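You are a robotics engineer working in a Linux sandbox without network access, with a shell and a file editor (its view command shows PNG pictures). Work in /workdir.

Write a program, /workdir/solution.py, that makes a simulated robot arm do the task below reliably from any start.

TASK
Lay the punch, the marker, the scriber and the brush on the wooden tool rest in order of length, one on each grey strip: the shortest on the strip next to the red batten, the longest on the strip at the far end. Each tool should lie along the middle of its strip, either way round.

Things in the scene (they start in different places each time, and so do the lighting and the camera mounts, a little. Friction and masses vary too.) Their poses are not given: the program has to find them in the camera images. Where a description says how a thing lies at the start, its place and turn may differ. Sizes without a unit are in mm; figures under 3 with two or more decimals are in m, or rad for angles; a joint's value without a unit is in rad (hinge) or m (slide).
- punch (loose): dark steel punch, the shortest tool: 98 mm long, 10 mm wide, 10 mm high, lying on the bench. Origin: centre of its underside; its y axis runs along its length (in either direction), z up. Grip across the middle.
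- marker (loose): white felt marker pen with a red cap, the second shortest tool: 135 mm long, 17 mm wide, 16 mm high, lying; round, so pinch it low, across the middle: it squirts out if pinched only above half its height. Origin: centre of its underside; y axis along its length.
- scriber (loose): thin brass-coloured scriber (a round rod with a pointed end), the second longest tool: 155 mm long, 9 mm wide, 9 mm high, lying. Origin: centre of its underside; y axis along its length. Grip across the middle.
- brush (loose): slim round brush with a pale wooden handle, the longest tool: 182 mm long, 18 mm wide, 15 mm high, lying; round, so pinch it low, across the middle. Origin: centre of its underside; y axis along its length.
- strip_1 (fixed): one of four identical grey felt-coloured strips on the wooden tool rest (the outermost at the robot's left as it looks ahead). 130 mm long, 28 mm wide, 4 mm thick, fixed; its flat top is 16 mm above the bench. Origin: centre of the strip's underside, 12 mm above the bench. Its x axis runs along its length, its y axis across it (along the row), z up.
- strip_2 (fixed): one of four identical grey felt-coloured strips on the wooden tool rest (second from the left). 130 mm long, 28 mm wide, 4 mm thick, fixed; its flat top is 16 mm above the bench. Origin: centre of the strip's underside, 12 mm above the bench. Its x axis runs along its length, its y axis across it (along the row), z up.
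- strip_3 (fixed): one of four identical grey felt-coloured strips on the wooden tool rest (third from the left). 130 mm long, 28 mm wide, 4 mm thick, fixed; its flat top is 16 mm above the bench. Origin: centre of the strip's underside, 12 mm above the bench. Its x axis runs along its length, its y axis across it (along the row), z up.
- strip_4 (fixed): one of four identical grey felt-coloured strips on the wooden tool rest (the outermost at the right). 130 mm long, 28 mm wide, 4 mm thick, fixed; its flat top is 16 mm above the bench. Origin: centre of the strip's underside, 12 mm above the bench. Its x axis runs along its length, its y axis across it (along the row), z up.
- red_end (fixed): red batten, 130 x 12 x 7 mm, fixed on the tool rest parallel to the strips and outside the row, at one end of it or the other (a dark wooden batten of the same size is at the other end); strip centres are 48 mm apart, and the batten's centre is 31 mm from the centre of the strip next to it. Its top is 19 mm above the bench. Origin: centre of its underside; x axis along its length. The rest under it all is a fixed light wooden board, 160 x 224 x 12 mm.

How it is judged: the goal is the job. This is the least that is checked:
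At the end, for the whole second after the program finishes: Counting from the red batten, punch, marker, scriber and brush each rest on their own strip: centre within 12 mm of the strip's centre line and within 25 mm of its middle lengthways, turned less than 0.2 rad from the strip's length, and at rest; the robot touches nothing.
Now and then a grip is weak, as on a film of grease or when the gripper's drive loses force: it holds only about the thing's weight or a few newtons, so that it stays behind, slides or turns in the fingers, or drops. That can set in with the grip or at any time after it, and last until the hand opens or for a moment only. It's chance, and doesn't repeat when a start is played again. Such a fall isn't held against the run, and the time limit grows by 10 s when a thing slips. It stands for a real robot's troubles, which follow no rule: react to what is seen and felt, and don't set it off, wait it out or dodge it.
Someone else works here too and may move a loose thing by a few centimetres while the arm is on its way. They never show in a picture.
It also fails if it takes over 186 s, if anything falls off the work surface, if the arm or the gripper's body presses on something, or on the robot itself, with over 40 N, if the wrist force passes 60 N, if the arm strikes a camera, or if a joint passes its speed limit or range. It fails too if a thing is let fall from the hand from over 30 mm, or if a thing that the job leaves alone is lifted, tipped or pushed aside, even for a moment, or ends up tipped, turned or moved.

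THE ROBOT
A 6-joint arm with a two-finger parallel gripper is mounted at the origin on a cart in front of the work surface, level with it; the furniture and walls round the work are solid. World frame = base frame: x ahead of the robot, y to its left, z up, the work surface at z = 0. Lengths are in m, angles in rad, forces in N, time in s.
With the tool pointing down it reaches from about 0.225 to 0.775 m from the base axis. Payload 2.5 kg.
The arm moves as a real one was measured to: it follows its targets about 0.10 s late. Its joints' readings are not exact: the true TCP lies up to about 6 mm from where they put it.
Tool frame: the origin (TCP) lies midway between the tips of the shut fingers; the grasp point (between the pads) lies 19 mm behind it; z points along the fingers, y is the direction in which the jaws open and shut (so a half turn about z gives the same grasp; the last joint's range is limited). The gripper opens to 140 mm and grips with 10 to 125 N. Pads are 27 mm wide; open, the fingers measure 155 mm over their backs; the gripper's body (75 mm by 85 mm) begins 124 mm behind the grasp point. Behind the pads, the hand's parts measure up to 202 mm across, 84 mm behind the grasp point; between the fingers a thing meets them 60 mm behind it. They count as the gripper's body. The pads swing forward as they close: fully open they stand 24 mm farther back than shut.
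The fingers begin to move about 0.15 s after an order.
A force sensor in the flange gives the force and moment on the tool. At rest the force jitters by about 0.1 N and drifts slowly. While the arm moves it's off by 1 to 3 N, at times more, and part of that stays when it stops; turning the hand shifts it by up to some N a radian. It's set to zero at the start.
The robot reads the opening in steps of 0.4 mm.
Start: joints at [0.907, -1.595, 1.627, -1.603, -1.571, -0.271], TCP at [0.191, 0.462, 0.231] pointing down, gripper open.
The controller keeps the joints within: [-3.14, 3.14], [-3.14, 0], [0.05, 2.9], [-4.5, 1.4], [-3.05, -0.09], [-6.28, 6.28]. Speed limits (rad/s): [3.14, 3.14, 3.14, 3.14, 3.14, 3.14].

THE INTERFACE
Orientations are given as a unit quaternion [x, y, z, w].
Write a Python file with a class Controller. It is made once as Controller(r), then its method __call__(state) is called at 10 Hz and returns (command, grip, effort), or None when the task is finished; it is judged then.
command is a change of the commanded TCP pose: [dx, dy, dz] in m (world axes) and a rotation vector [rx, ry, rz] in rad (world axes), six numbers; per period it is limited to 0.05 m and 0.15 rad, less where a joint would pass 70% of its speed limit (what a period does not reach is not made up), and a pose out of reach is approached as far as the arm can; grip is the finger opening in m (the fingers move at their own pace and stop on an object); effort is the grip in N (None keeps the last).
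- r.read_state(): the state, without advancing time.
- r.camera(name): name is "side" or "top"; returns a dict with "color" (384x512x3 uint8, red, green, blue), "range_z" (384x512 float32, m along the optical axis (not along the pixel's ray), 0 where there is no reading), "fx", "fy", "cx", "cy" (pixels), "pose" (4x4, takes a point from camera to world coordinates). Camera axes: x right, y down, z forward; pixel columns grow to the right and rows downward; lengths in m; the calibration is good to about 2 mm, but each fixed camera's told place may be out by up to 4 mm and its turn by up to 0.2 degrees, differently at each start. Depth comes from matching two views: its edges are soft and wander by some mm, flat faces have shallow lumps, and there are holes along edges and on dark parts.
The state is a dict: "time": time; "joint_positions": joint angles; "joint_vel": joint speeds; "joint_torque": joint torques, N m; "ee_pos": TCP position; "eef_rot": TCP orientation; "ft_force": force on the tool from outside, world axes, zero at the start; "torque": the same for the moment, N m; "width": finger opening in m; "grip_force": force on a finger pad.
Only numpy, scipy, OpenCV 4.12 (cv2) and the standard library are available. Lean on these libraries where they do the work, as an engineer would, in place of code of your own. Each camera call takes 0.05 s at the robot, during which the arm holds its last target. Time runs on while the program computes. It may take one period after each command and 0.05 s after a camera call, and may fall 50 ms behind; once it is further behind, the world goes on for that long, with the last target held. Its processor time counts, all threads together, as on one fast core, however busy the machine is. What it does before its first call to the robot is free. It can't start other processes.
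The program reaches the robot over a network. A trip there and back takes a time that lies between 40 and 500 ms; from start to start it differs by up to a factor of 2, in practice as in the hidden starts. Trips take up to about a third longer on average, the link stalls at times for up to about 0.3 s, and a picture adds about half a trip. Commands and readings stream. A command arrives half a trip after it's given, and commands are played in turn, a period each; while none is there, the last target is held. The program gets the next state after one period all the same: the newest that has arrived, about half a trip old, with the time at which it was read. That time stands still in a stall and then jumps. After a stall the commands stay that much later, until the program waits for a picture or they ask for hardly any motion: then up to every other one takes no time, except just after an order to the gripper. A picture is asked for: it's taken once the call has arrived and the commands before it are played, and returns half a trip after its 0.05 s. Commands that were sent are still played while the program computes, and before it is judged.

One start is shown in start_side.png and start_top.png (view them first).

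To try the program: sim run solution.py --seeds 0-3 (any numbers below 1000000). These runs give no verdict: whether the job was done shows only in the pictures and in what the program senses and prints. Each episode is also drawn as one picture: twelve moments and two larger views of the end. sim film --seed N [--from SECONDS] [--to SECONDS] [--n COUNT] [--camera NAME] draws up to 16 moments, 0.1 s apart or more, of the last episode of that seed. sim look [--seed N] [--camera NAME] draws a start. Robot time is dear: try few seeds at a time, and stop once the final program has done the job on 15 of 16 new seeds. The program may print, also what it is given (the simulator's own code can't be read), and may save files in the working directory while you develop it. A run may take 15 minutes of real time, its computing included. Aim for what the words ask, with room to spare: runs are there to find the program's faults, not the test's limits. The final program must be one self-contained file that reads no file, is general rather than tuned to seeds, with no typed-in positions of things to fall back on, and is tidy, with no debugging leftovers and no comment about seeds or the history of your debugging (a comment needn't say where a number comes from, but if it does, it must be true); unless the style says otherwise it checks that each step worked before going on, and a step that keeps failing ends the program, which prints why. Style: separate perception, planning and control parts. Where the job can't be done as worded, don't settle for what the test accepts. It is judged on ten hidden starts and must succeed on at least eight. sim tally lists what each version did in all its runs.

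View /workdir/start_side.png

View /workdir/start_top.png

```bash
cd /workdir; ls -la; sim --help; sim run --help; sim look --help; sim film --help; nproc; python3 -V
```

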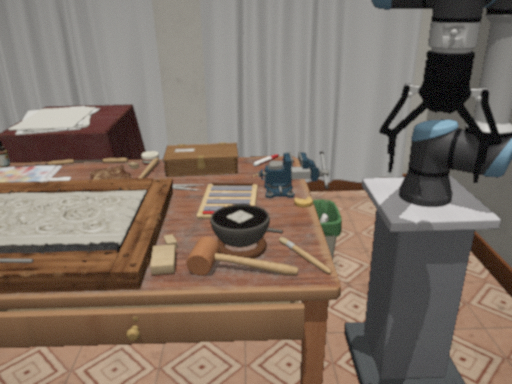

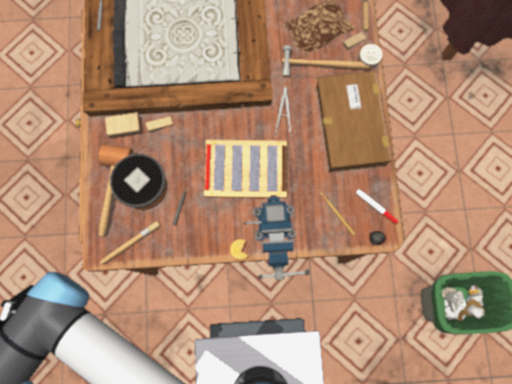

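```text
total 640
drwxr-xr-x  3 agent agent   4096 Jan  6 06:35 .
drwxr-xr-x 23 root  root    4096 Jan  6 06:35 ..
drwxr-xr-x  2 agent agent   4096 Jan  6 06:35 pics
-rw-r--r--  1 agent agent 310311 Jan  1  1970 start_side.png
-rw-r--r--  1 agent agent 331528 Jan  1  1970 start_top.png
usage: sim [-h] {run,look,film,tally} ...

positional arguments:
  {run,look,film,tally}

options:
  -h, --help            show this help message and exit
usage: sim run [-h] [--seeds SEEDS] [--film] program

positional arguments:
  program

options:
  -h, --help     show this help message and exit
  --seeds SEEDS
  --film
usage: sim look [-h] [--seed SEED] [--camera CAMERA]

options:
  -h, --help       show this help message and exit
  --seed SEED
  --camera CAMERA
usage: sim film [-h] [--seed SEED] [--from START] [--to STOP] [--n N]
                [--camera CAMERA]

options:
  -h, --help       show this help message and exit
  --seed SEED
  --from START
  --to STOP
  --n N
  --camera CAMERA
4
Python 3.13.15
```

```bash
cd /workdir; mkdir -p dev data; cat > dev/cap.py <<'E'
import numpy as np, pickle, time, os, glob
class Controller:
    def __init__(s,r):
        s.r=r
        st=r.read_state()
        d={'st':st}
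        d['top']=[r.camera('top') for _ in range(3)]
        d['side']=[r.camera('side') for _ in range(2)]
        print(st); print(r.read_state()['time'])
        for n in('top','side'):
            c=d[n][0]; print({k:v for k,v in c.items() if k not in('color','range_z')})
        n=len(glob.glob('/workdir/data/cap*.pkl'))
        pickle.dump(d,open(f'/workdir/data/cap{n}.pkl','wb'))
    def __call__(s,st): return None
E
sim run dev/cap.py --seeds 0-1; ls data pics; sim look --seed 2 --camera top
```

```text
seed 0: ran (3.18 s)
  peaks (forces smoothed over 0.04 s; joint_speed as a share of its limit): {'wrist_N': 0.03, 'joint_speed': 0.0}
  printed:
    {'time': 0.0, 'joint_positions': array([ 0.906696, -1.5945  ,  1.627212, -1.6035  , -1.5708  , -0.27132 ]), 'joint_vel': array([ 0.00125546, -0.00092322, -0.00267402, -0.00120602, -0.00218655,
            0.00020879]), 'joint_torque': array([ 2.60671473e-02, -2.24445273e+01, -2.37246299e+01, -2.68905071e+00,
           -1.35827570e-02,  1.29749515e-02]), 'ee_pos': array([0.19138485, 0.46192659, 0.23119296]), 'eef_rot': array([ 8.31492180e-01,  5.55536456e-01, -3.38136016e-06,  3.04522425e-06]), 'ft_force': array([0., 0., 0.]), 'torque': array([-6.57360591e-05, -9.24927352e-04,  5.59498174e-04]), 'grip_force': 0.0, 'width': 0.13986}
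    1.7833
    {'fx': 504.5687710501451, 'fy': 504.5687710501451, 'cx': 254.10895983221477, 'cy': 195.16426764771217, 'pose': array([[-2.90484553e-03, -9.77526565e-01,  2.10792260e-01,
             2.42822578e-01],
           [-9.99995052e-01,  2.58506984e-03, -1.79255503e-03,
             1.85960844e-02],
           [ 1.20735745e-03, -2.10796424e-01, -9.77529237e-01,
             1.32697240e+00],
           [ 0.00000000e+00,  0.00000000e+00,  0.00000000e+00,
             1.00000000e+00]])}
    {'fx': 452.3588524882455, 'fy': 452.3588524882455, 'cx': 249.6414105257152, 'cy': 191.63033666919404, 'pose': array([[-0.99989431,  0.01446374,  0.00146934,  0.50016841],
           [ 0.00411489,  0.37849607, -0.92559375,  1.22129261],
           [-0.01394369, -0.92548988, -0.37851559,  0.54866763],
           [ 0.        ,  0.        ,  0.        ,  1.        ]])}
seed 1: ran (3.71 s)
  peaks (forces smoothed over 0.04 s; joint_speed as a share of its limit): {'wrist_N': 0.03, 'joint_speed': 0.0}
  printed:
    {'time': 0.0, 'joint_positions': array([ 0.906696, -1.5945  ,  1.6272  , -1.603512, -1.5708  , -0.271296]), 'joint_vel': array([-0.00055461,  0.00035275, -0.00228797, -0.00022557,  0.00285031,
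            0.00249268]), 'joint_torque': array([ 3.30907119e-02, -2.24869987e+01, -2.37085997e+01, -2.68424077e+00,
            2.22077653e-02,  3.01807640e-02]), 'ee_pos': array([0.19139003, 0.46193321, 0.23120006]), 'eef_rot': array([ 8.31498847e-01,  5.55526478e-01,  8.01815330e-06, -7.03325045e-07]), 'ft_force': array([0., 0., 0.]), 'torque': array([0.01072043, 0.00714654, 0.00403958]), 'grip_force': 0.0, 'width': 0.13986}
    2.275
    {'fx': 504.5687710501451, 'fy': 504.5687710501451, 'cx': 254.10895983221477, 'cy': 195.16426764771217, 'pose': array([[-0.01906129, -0.98224592,  0.18662693,  0.24507236],
           [-0.99980819,  0.01788588, -0.00798008,  0.00715052],
           [ 0.00450041, -0.18674324, -0.98239845,  1.32407664],
           [ 0.        ,  0.        ,  0.        ,  1.        ]])}
    {'fx': 452.3588524882455, 'fy': 452.3588524882455, 'cx': 249.6414105257152, 'cy': 191.63033666919404, 'pose': array([[-0.99978742,  0.01516572, -0.01396817,  0.51769492],
           [ 0.01884243,  0.39701039, -0.91762068,  1.22649211],
           [-0.00837087, -0.91768881, -0.39721176,  0.57162985],
           [ 0.        ,  0.        ,  0.        ,  1.        ]])}
2 run
data:
cap0.pkl
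cap1.pkl

pics:
picture: /workdir/pics/look_1.png
```

```bash
cd /workdir; for s in 3 4 5 6 7 8 9 10; do sim look --seed $s --camera top; done; ls pics; cat > dev/v.py <<'E'
import numpy as np,pickle,cv2,sys
def cloud(c):
    z=c['range_z'];v,u=np.mgrid[:384,:512]
    P=np.stack([(u-c['cx'])/c['fx']*z,(v-c['cy'])/c['fy']*z,z],-1)
    return P@c['pose'][:3,:3].T+c['pose'][:3,3]
for n in (0,1):
    d=pickle.load(open(f'data/cap{n}.pkl','rb'))
    c=d['top'][0];P=cloud(c)
    h=cv2.applyColorMap(np.clip((P[...,2]+.01)/.06*255,0,255).astype('u1'),cv2.COLORMAP_TURBO);h[c['range_z']==0]=0
    a=np.vstack([c['color'][40:300,60:440,::-1],h[40:300,60:440]])
    cv2.imwrite(f'data/v{n}.png',cv2.resize(a,None,fx=3,fy=3,interpolation=cv2.INTER_NEAREST))
    z=[k['range_z'] for k in d['top']]
    m=(z[0]>0)&(z[1]>0)&(abs(P[...,2])<.01)
    print(np.std((z[0]-z[1])[m]),np.median(P[...,2][m]),P[...,2][m].std(), (d['top'][0]['color'].astype(float)-d['top'][1]['color']).std())
E
python3 dev/v.py; python3 -c "
import cv2,numpy as np
im=[cv2.imread(f'/workdir/pics/look_{i}.png') for i in range(1,10)];print(im[0].shape)
cv2.imwrite('/workdir/data/m.png',np.vstack([np.hstack(im[i*3:i*3+3]) for i in range(3)]))"
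```

View /workdir/data/v0.png

View /workdir/data/m.png

```text
picture: /workdir/pics/look_2.png
picture: /workdir/pics/look_3.png
picture: /workdir/pics/look_4.png
picture: /workdir/pics/look_5.png
picture: /workdir/pics/look_6.png
picture: /workdir/pics/look_7.png
picture: /workdir/pics/look_8.png
picture: /workdir/pics/look_9.png
look_1.png
look_2.png
look_3.png
look_4.png
look_5.png
look_6.png
look_7.png
look_8.png
look_9.png
0.0049017104 0.0029403178335219993 0.003665097602359867 2.3197962640885104
0.005048739 -0.0014518854197418385 0.004460189645332249 2.3612414385964913
(384, 512, 3)
```

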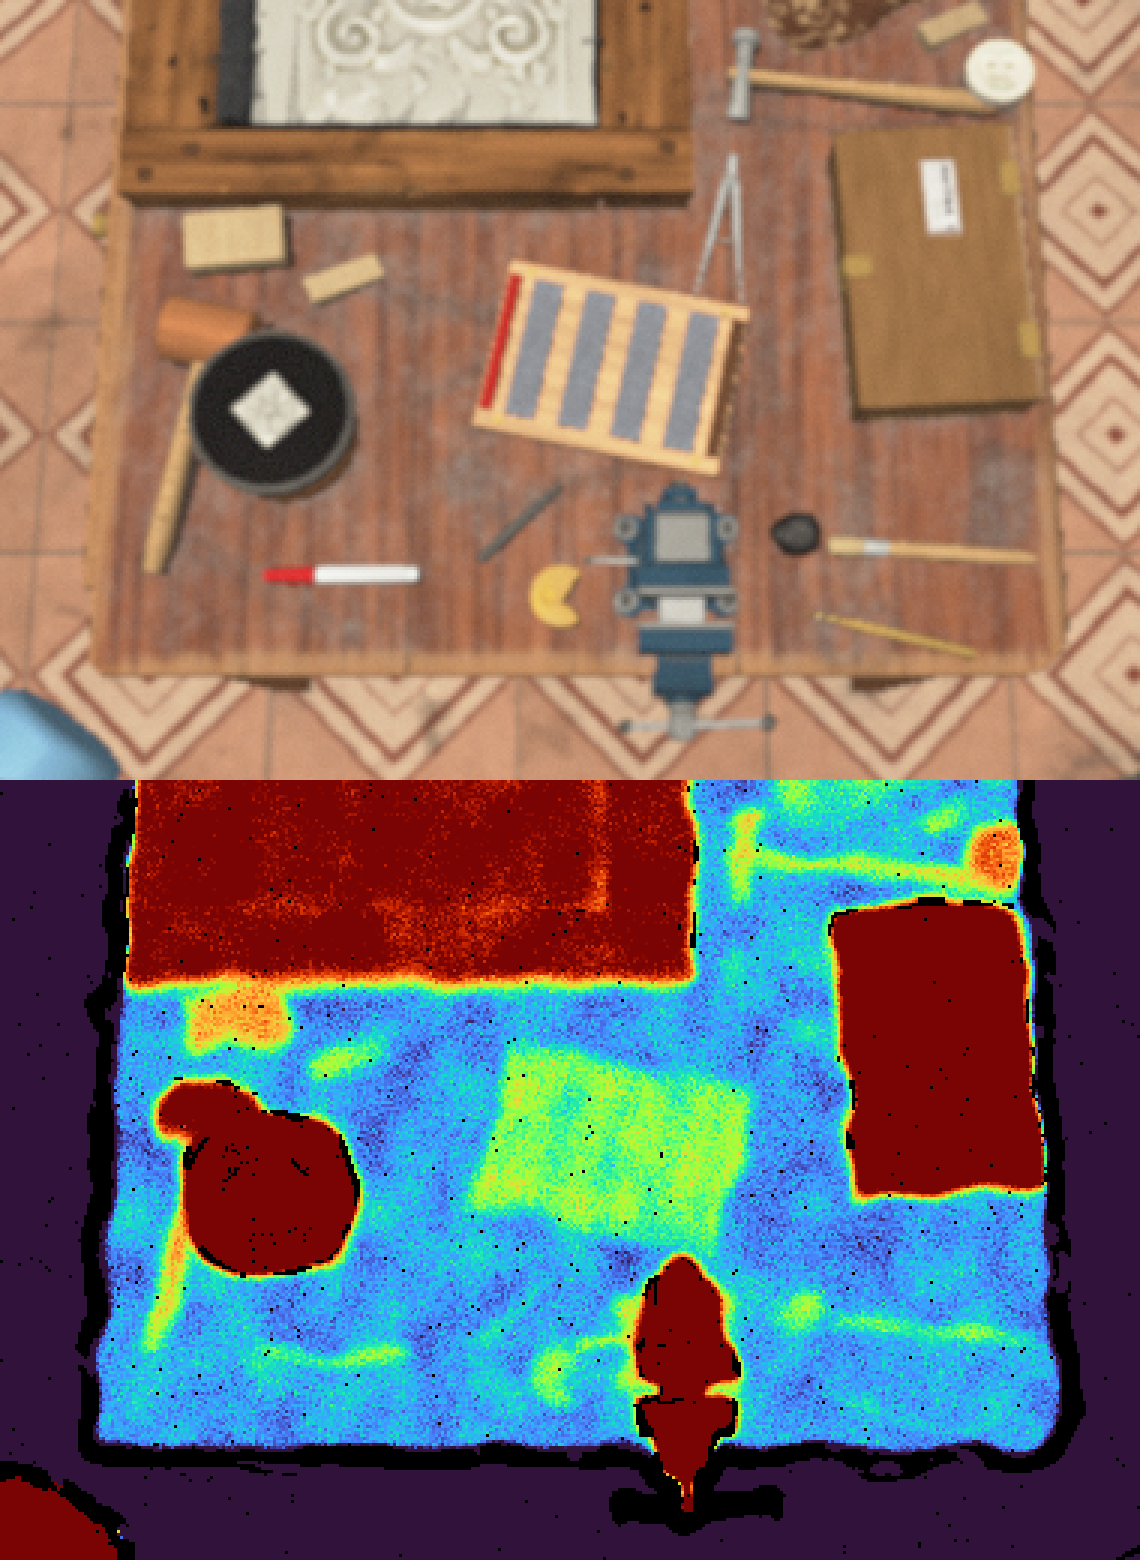

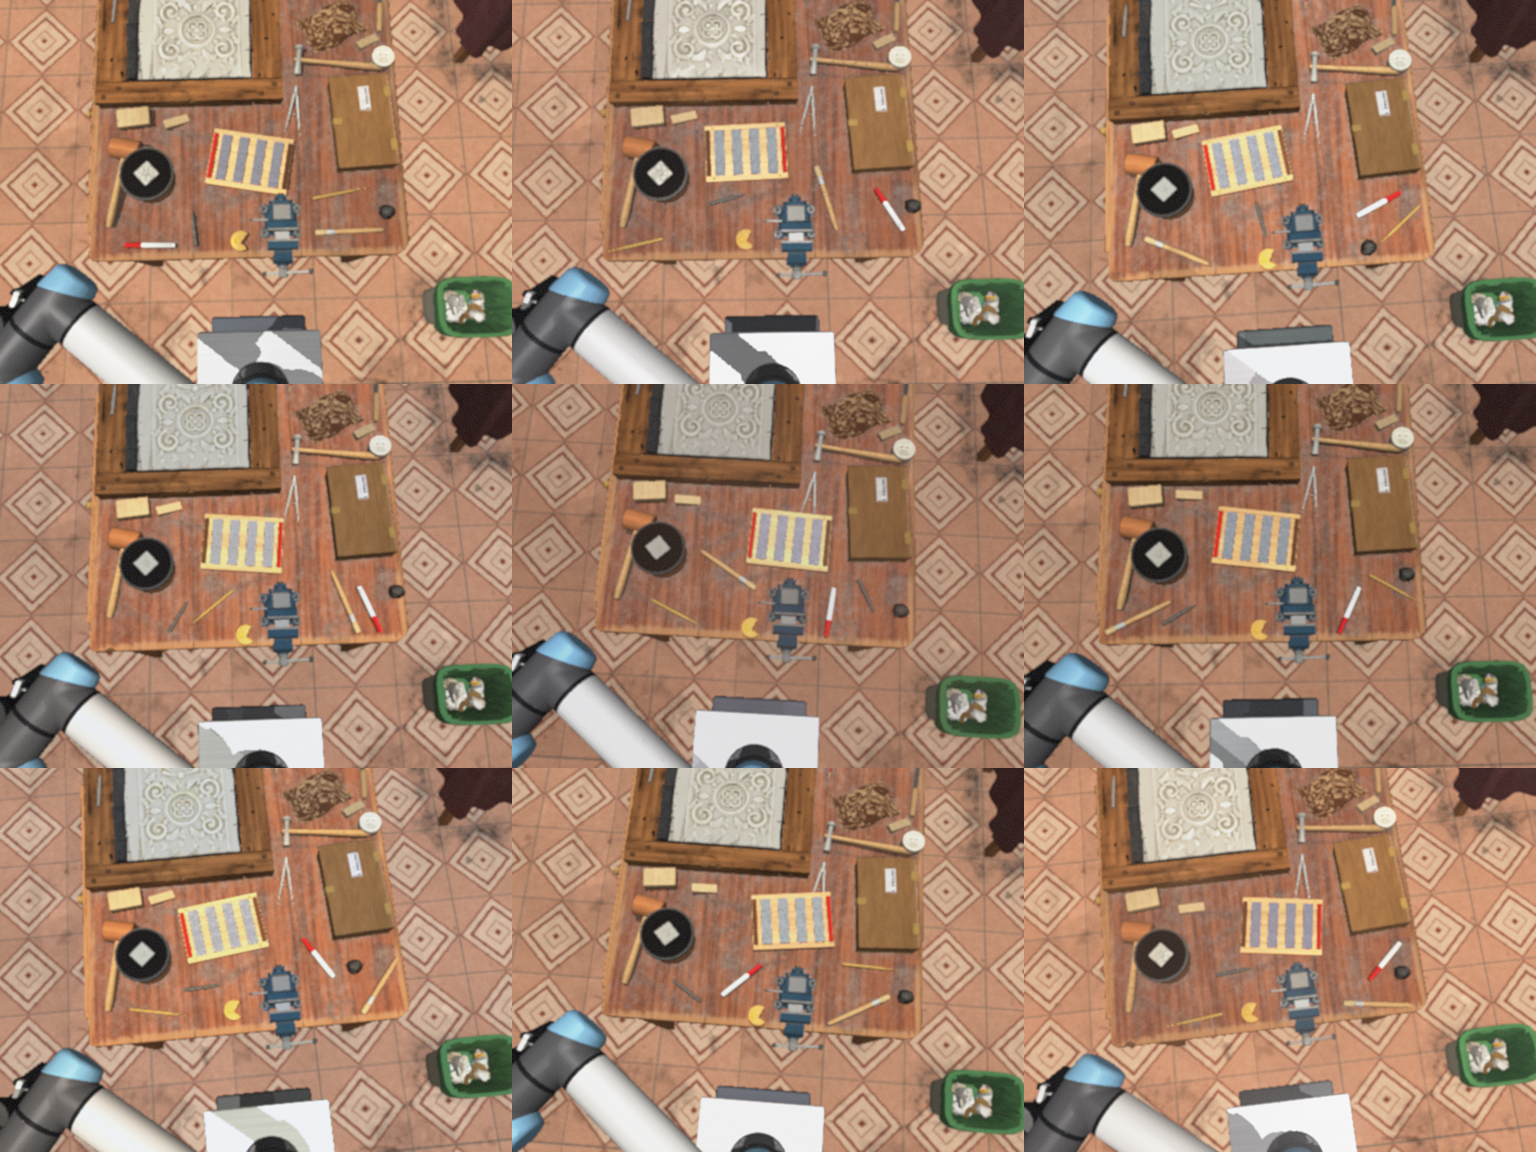

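```bash
cd /workdir; cat > dev/cap.py <<'E'
import numpy as np, pickle, time, os, glob
class Controller:
    def __init__(s,r):
        d={}
        d['top']=[r.camera('top') for _ in range(2)]
        d['side']=[r.camera('side')]
        n=len(glob.glob('/workdir/data/cap*.pkl'))
        pickle.dump(d,open(f'/workdir/data/cap{n}.pkl','wb'))
    def __call__(s,st): return None
E
sim run dev/cap.py --seeds 2-17 | grep seed
cat > dev/v2.py <<'E'
import numpy as np,pickle,cv2,sys
from scipy import ndimage as ni
def cloud(c):
    z=c['range_z'];v,u=np.mgrid[:384,:512]
    P=np.stack([(u-c['cx'])/c['fx']*z,(v-c['cy'])/c['fy']*z,z],-1)
    return P@c['pose'][:3,:3].T+c['pose'][:3,3]
def ortho(c,z=0,res=.001):
    X,Y=np.meshgrid(np.arange(.75,.2,-res),np.arange(.5,-.5,-res),indexing='ij')
    p=(np.stack([X,Y,X*0+z],-1)-c['pose'][:3,3])@c['pose'][:3,:3]
    return cv2.remap(c['color'],(p[...,0]/p[...,2]*c['fx']+c['cx']).astype('f4'),(p[...,1]/p[...,2]*c['fy']+c['cy']).astype('f4'),cv2.INTER_CUBIC)
if __name__=='__main__':
  d=pickle.load(open('data/cap0.pkl','rb'))
  Z=[cloud(c)[...,2] for c in d['top']]
  m=(abs(Z[0])<.012)&(abs(Z[1])<.012); m=ni.binary_erosion(m,iterations=2)
  g=[ni.gaussian_filter(np.clip(z,-.02,.02),2) for z in Z]
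  print('lumps',g[0][m].std(),(g[0]-g[1])[m].std())
  import matplotlib; matplotlib.use('Agg'); import matplotlib.pyplot as plt
  f,a=plt.subplots(2,1,figsize=(14,16))
  for k,n in enumerate(('top','side')):
    P=cloud(d[n][0]).reshape(-1,3);P=P[(P[:,2]>-.02)&(P[:,0]>.2)&(P[:,0]<.8)&(abs(P[:,1])<.5)&(P[:,2]<.2)];P=P[np.argsort(P[:,2])]
    s=a[k].scatter(-P[:,1],P[:,0],c=P[:,2],s=9,cmap='turbo',vmin=0,vmax=.12);plt.colorbar(s);a[k].set_aspect('equal');a[k].grid()
  plt.tight_layout();plt.savefig('data/h.png',dpi=90)
E
python3 dev/v2.py
```

```text
seed 2: ran (2.46 s)
seed 3: ran (2.53 s)
seed 4: ran (2.68 s)
seed 5: ran (2.63 s)
seed 6: ran (2.21 s)
seed 7: ran (2.54 s)
seed 8: ran (2.27 s)
seed 9: ran (2.65 s)
seed 10: ran (2.27 s)
seed 11: ran (2.49 s)
seed 12: ran (2.6 s)
seed 13: ran (2.43 s)
seed 14: ran (2.28 s)
seed 15: ran (2.48 s)
seed 16: ran (2.64 s)
seed 17: ran (2.23 s)
lumps 0.002055133065516987 0.0019031763601683779
Traceback (most recent call last):
  File "/workdir/dev/v2.py", line 17, in <module>
    import matplotlib; matplotlib.use('Agg'); import matplotlib.pyplot as plt
    ^^^^^^^^^^^^^^^^^
ModuleNotFoundError: No module named 'matplotlib'
```

```bash
cd /workdir; python3 - <<'E'
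import sys;sys.path.insert(0,'dev')
src=open('dev/v2.py').read().split("if __name__")[0]
open('dev/v2.py','w').write(src)
from v2 import *
d=pickle.load(open('data/cap0.pkl','rb'))
out=[]
for n in('top','side'):
    P=cloud(d[n][0]).reshape(-1,3);P=P[(P[:,2]>-.02)&(P[:,0]>.2)&(P[:,0]<.75)&(abs(P[:,1])<.5)&(P[:,2]<.2)]
    H=np.full((138,251),-1.);np.maximum.at(H,(((.75-P[:,0])/.004).astype(int),((.5-P[:,1])/.004).astype(int)),P[:,2])
    h=cv2.applyColorMap(np.clip(H/.12*255,0,255).astype('u1'),cv2.COLORMAP_TURBO);h[H<-.5]=0
    out.append(cv2.resize(h,None,fx=5,fy=5,interpolation=0))
    if n=='top':
        np.set_printoptions(linewidth=250); print((H[66:134:2,122:160:2]*1000).astype(int).clip(-9)); print(H[50:90,40:90].max(),H[20:60,190:230].max(),H[:15,60:130].max())
cv2.imwrite('data/h.png',np.vstack(out))
im=[ortho(pickle.load(open(f'data/cap{i}.pkl','rb'))['top'][0],0.005)[60:520,50:950,::-1] for i in range(10,18)]
cv2.imwrite('data/m.png',np.vstack([np.hstack(im[i*2:i*2+2]) for i in range(4)]))
E
```

View /workdir/data/h.png

View /workdir/data/m.png

```text
[[  4   2   4   9  13  14  -9  65  85  82  82  75  61  41  28  14  10  11   8]
 [  4   2   8  12  19  20  60  83  92  89  87  87  76  61  35  24  11   5   7]
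 [  3   9  12  16  27  26  71  90  98  96  89  94  89  64  39  26   9   6   6]
 [  2   6   7  15  20  33  74  99  99  91  98  99  90  68  39  17   7   7   2]
 [  5   7  10  11  21  48  80  97  97  96 100 101  95  73  45  18  12   4   4]
 [ 14  19  20  20  -9  52  82  96 100  98  99  97  96  78  45  27   4   4   4]
 [ 19  19  10  12  22  62  85 100  98 101 100  99  99  84  -9  31  14   1  10]
 [  5   8   3   6  16  57 103 105 101 102 102 100  97  88  73  52  13   3   0]
 [ 10   6   6   9  20  80 112 117 113 110 112 112 112 111  89  -9  -9   5   5]
 [  8  14  13  19  25  37 119 117 120 119 124 119 119 122 105  -9  -9  13  -2]
 [  7   5   9  18  22  21 107 112 112 119 122 123 118 117 107  65  18   8   6]
 [  7   5   5  11  18  16  21  38  83  79  79  85  55  23  15  21  17   6   6]
 [  1   4   8   9   7  50  42  69  75  79  78  69  54  42  43  38  17   6   3]
 [  1   5   5   7   6  -9  -9  -9  96  -9  95  98  90  88  -9  -9  23   7   6]
 [  3   6   6   4   8  -9 120 121 120 117 118 112 112 111  82  -9  23   6   2]
 [  2   5   4   6   6  26 128 119 124 124 120 119 116 118  86  -9  14   5   5]
 [  2   5   0  -4   0   5  25 111 114 113 116 116 111  -9  21  16   4   4   5]
 [ -9  -9  -9  -9  -9  -9  -9  88 103 109 107 103  83  -9  -9  -9  -9  -9  -9]
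 [ -9  -9  -9  -9  -9  -9  -9  70 100 104 102 100  -9  -9  -9  -9  -9  -9  -9]
 [ -9  -9  -9  -9  -9  -9  -9  -9  96  97  95  90  -9  -9  -9  -9  -9  -9  -9]
 [ -9  -9  -9  -9  -9  -9  -9  -9  90  86  82  -9  -9  -9  -9  -9  -9  -9  -9]
 [ -9  -9  -9  -9  -9  -9  -9  -9  -9  -9  67  -9  -9  -9  -9  -9  -9  -9  -9]
 [ -9  -9  -9  -9  -9  -9  -9  -9  -9  -9  63  -9  -9  -9  -9  -9  -9  -9  -9]
 [ -9  -9  -9  -9  -9  -9  -9  -9  -9  -9  64  -9  -9  -9  -9  -9  -9  -9  -9]
 [ -9  -9  -9  -9  -9  -9  -9  -9  -9  -9  60  -9  -9  -9  -9  -9  -9  -9  -9]
 [ -9  -9  -9  -9  -9  -9  -9  -9  -9  -9  -9  -9  -9  -9  -9  -9  -9  -9  -9]
 [ -9  -9  -9  -9  -9  -9  -9  -9  -9  -9  -9  -9  -9  -9  -9  -9  -9  -9  -9]
 [ -9  -9  -9  -9  -9  -9  -9  -9  -9  -9  -9  -9  -9  -9  -9  -9  -9  -9  -9]
 [ -9  -9  -9  -9  -9  -9  -9  -9  -9  -9  -9  -9  -9  -9  -9  -9  -9  -9  -9]
 [ -9  -9  -9  -9  -9  -9  -9  -9  -9  -9  -9  -9  -9  -9  -9  -9  -9  -9  -9]
 [ -9  -9  -9  -9  -9  -9  -9  -9  -9  -9  -9  -9  -9  -9  -9  -9  -9  -9  -9]
 [ -9  -9  -9  -9  -9  -9  -9  -9  -9  -9  -9  -9  -9  -9  -9  -9  -9  -9  -9]
 [ -9  -9  -9  -9  -9  -9  -9  -9  -9  -9  -9  -9  -9  -9  -9  -9  -9  -9  -9]
 [ -9  -9  -9  -9  -9  -9  -9  -9  -9  -9  -9  -9  -9  -9  -9  -9  -9  -9  -9]]
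0.10206879459191698 0.08007264956696458 0.02671829342958909
```

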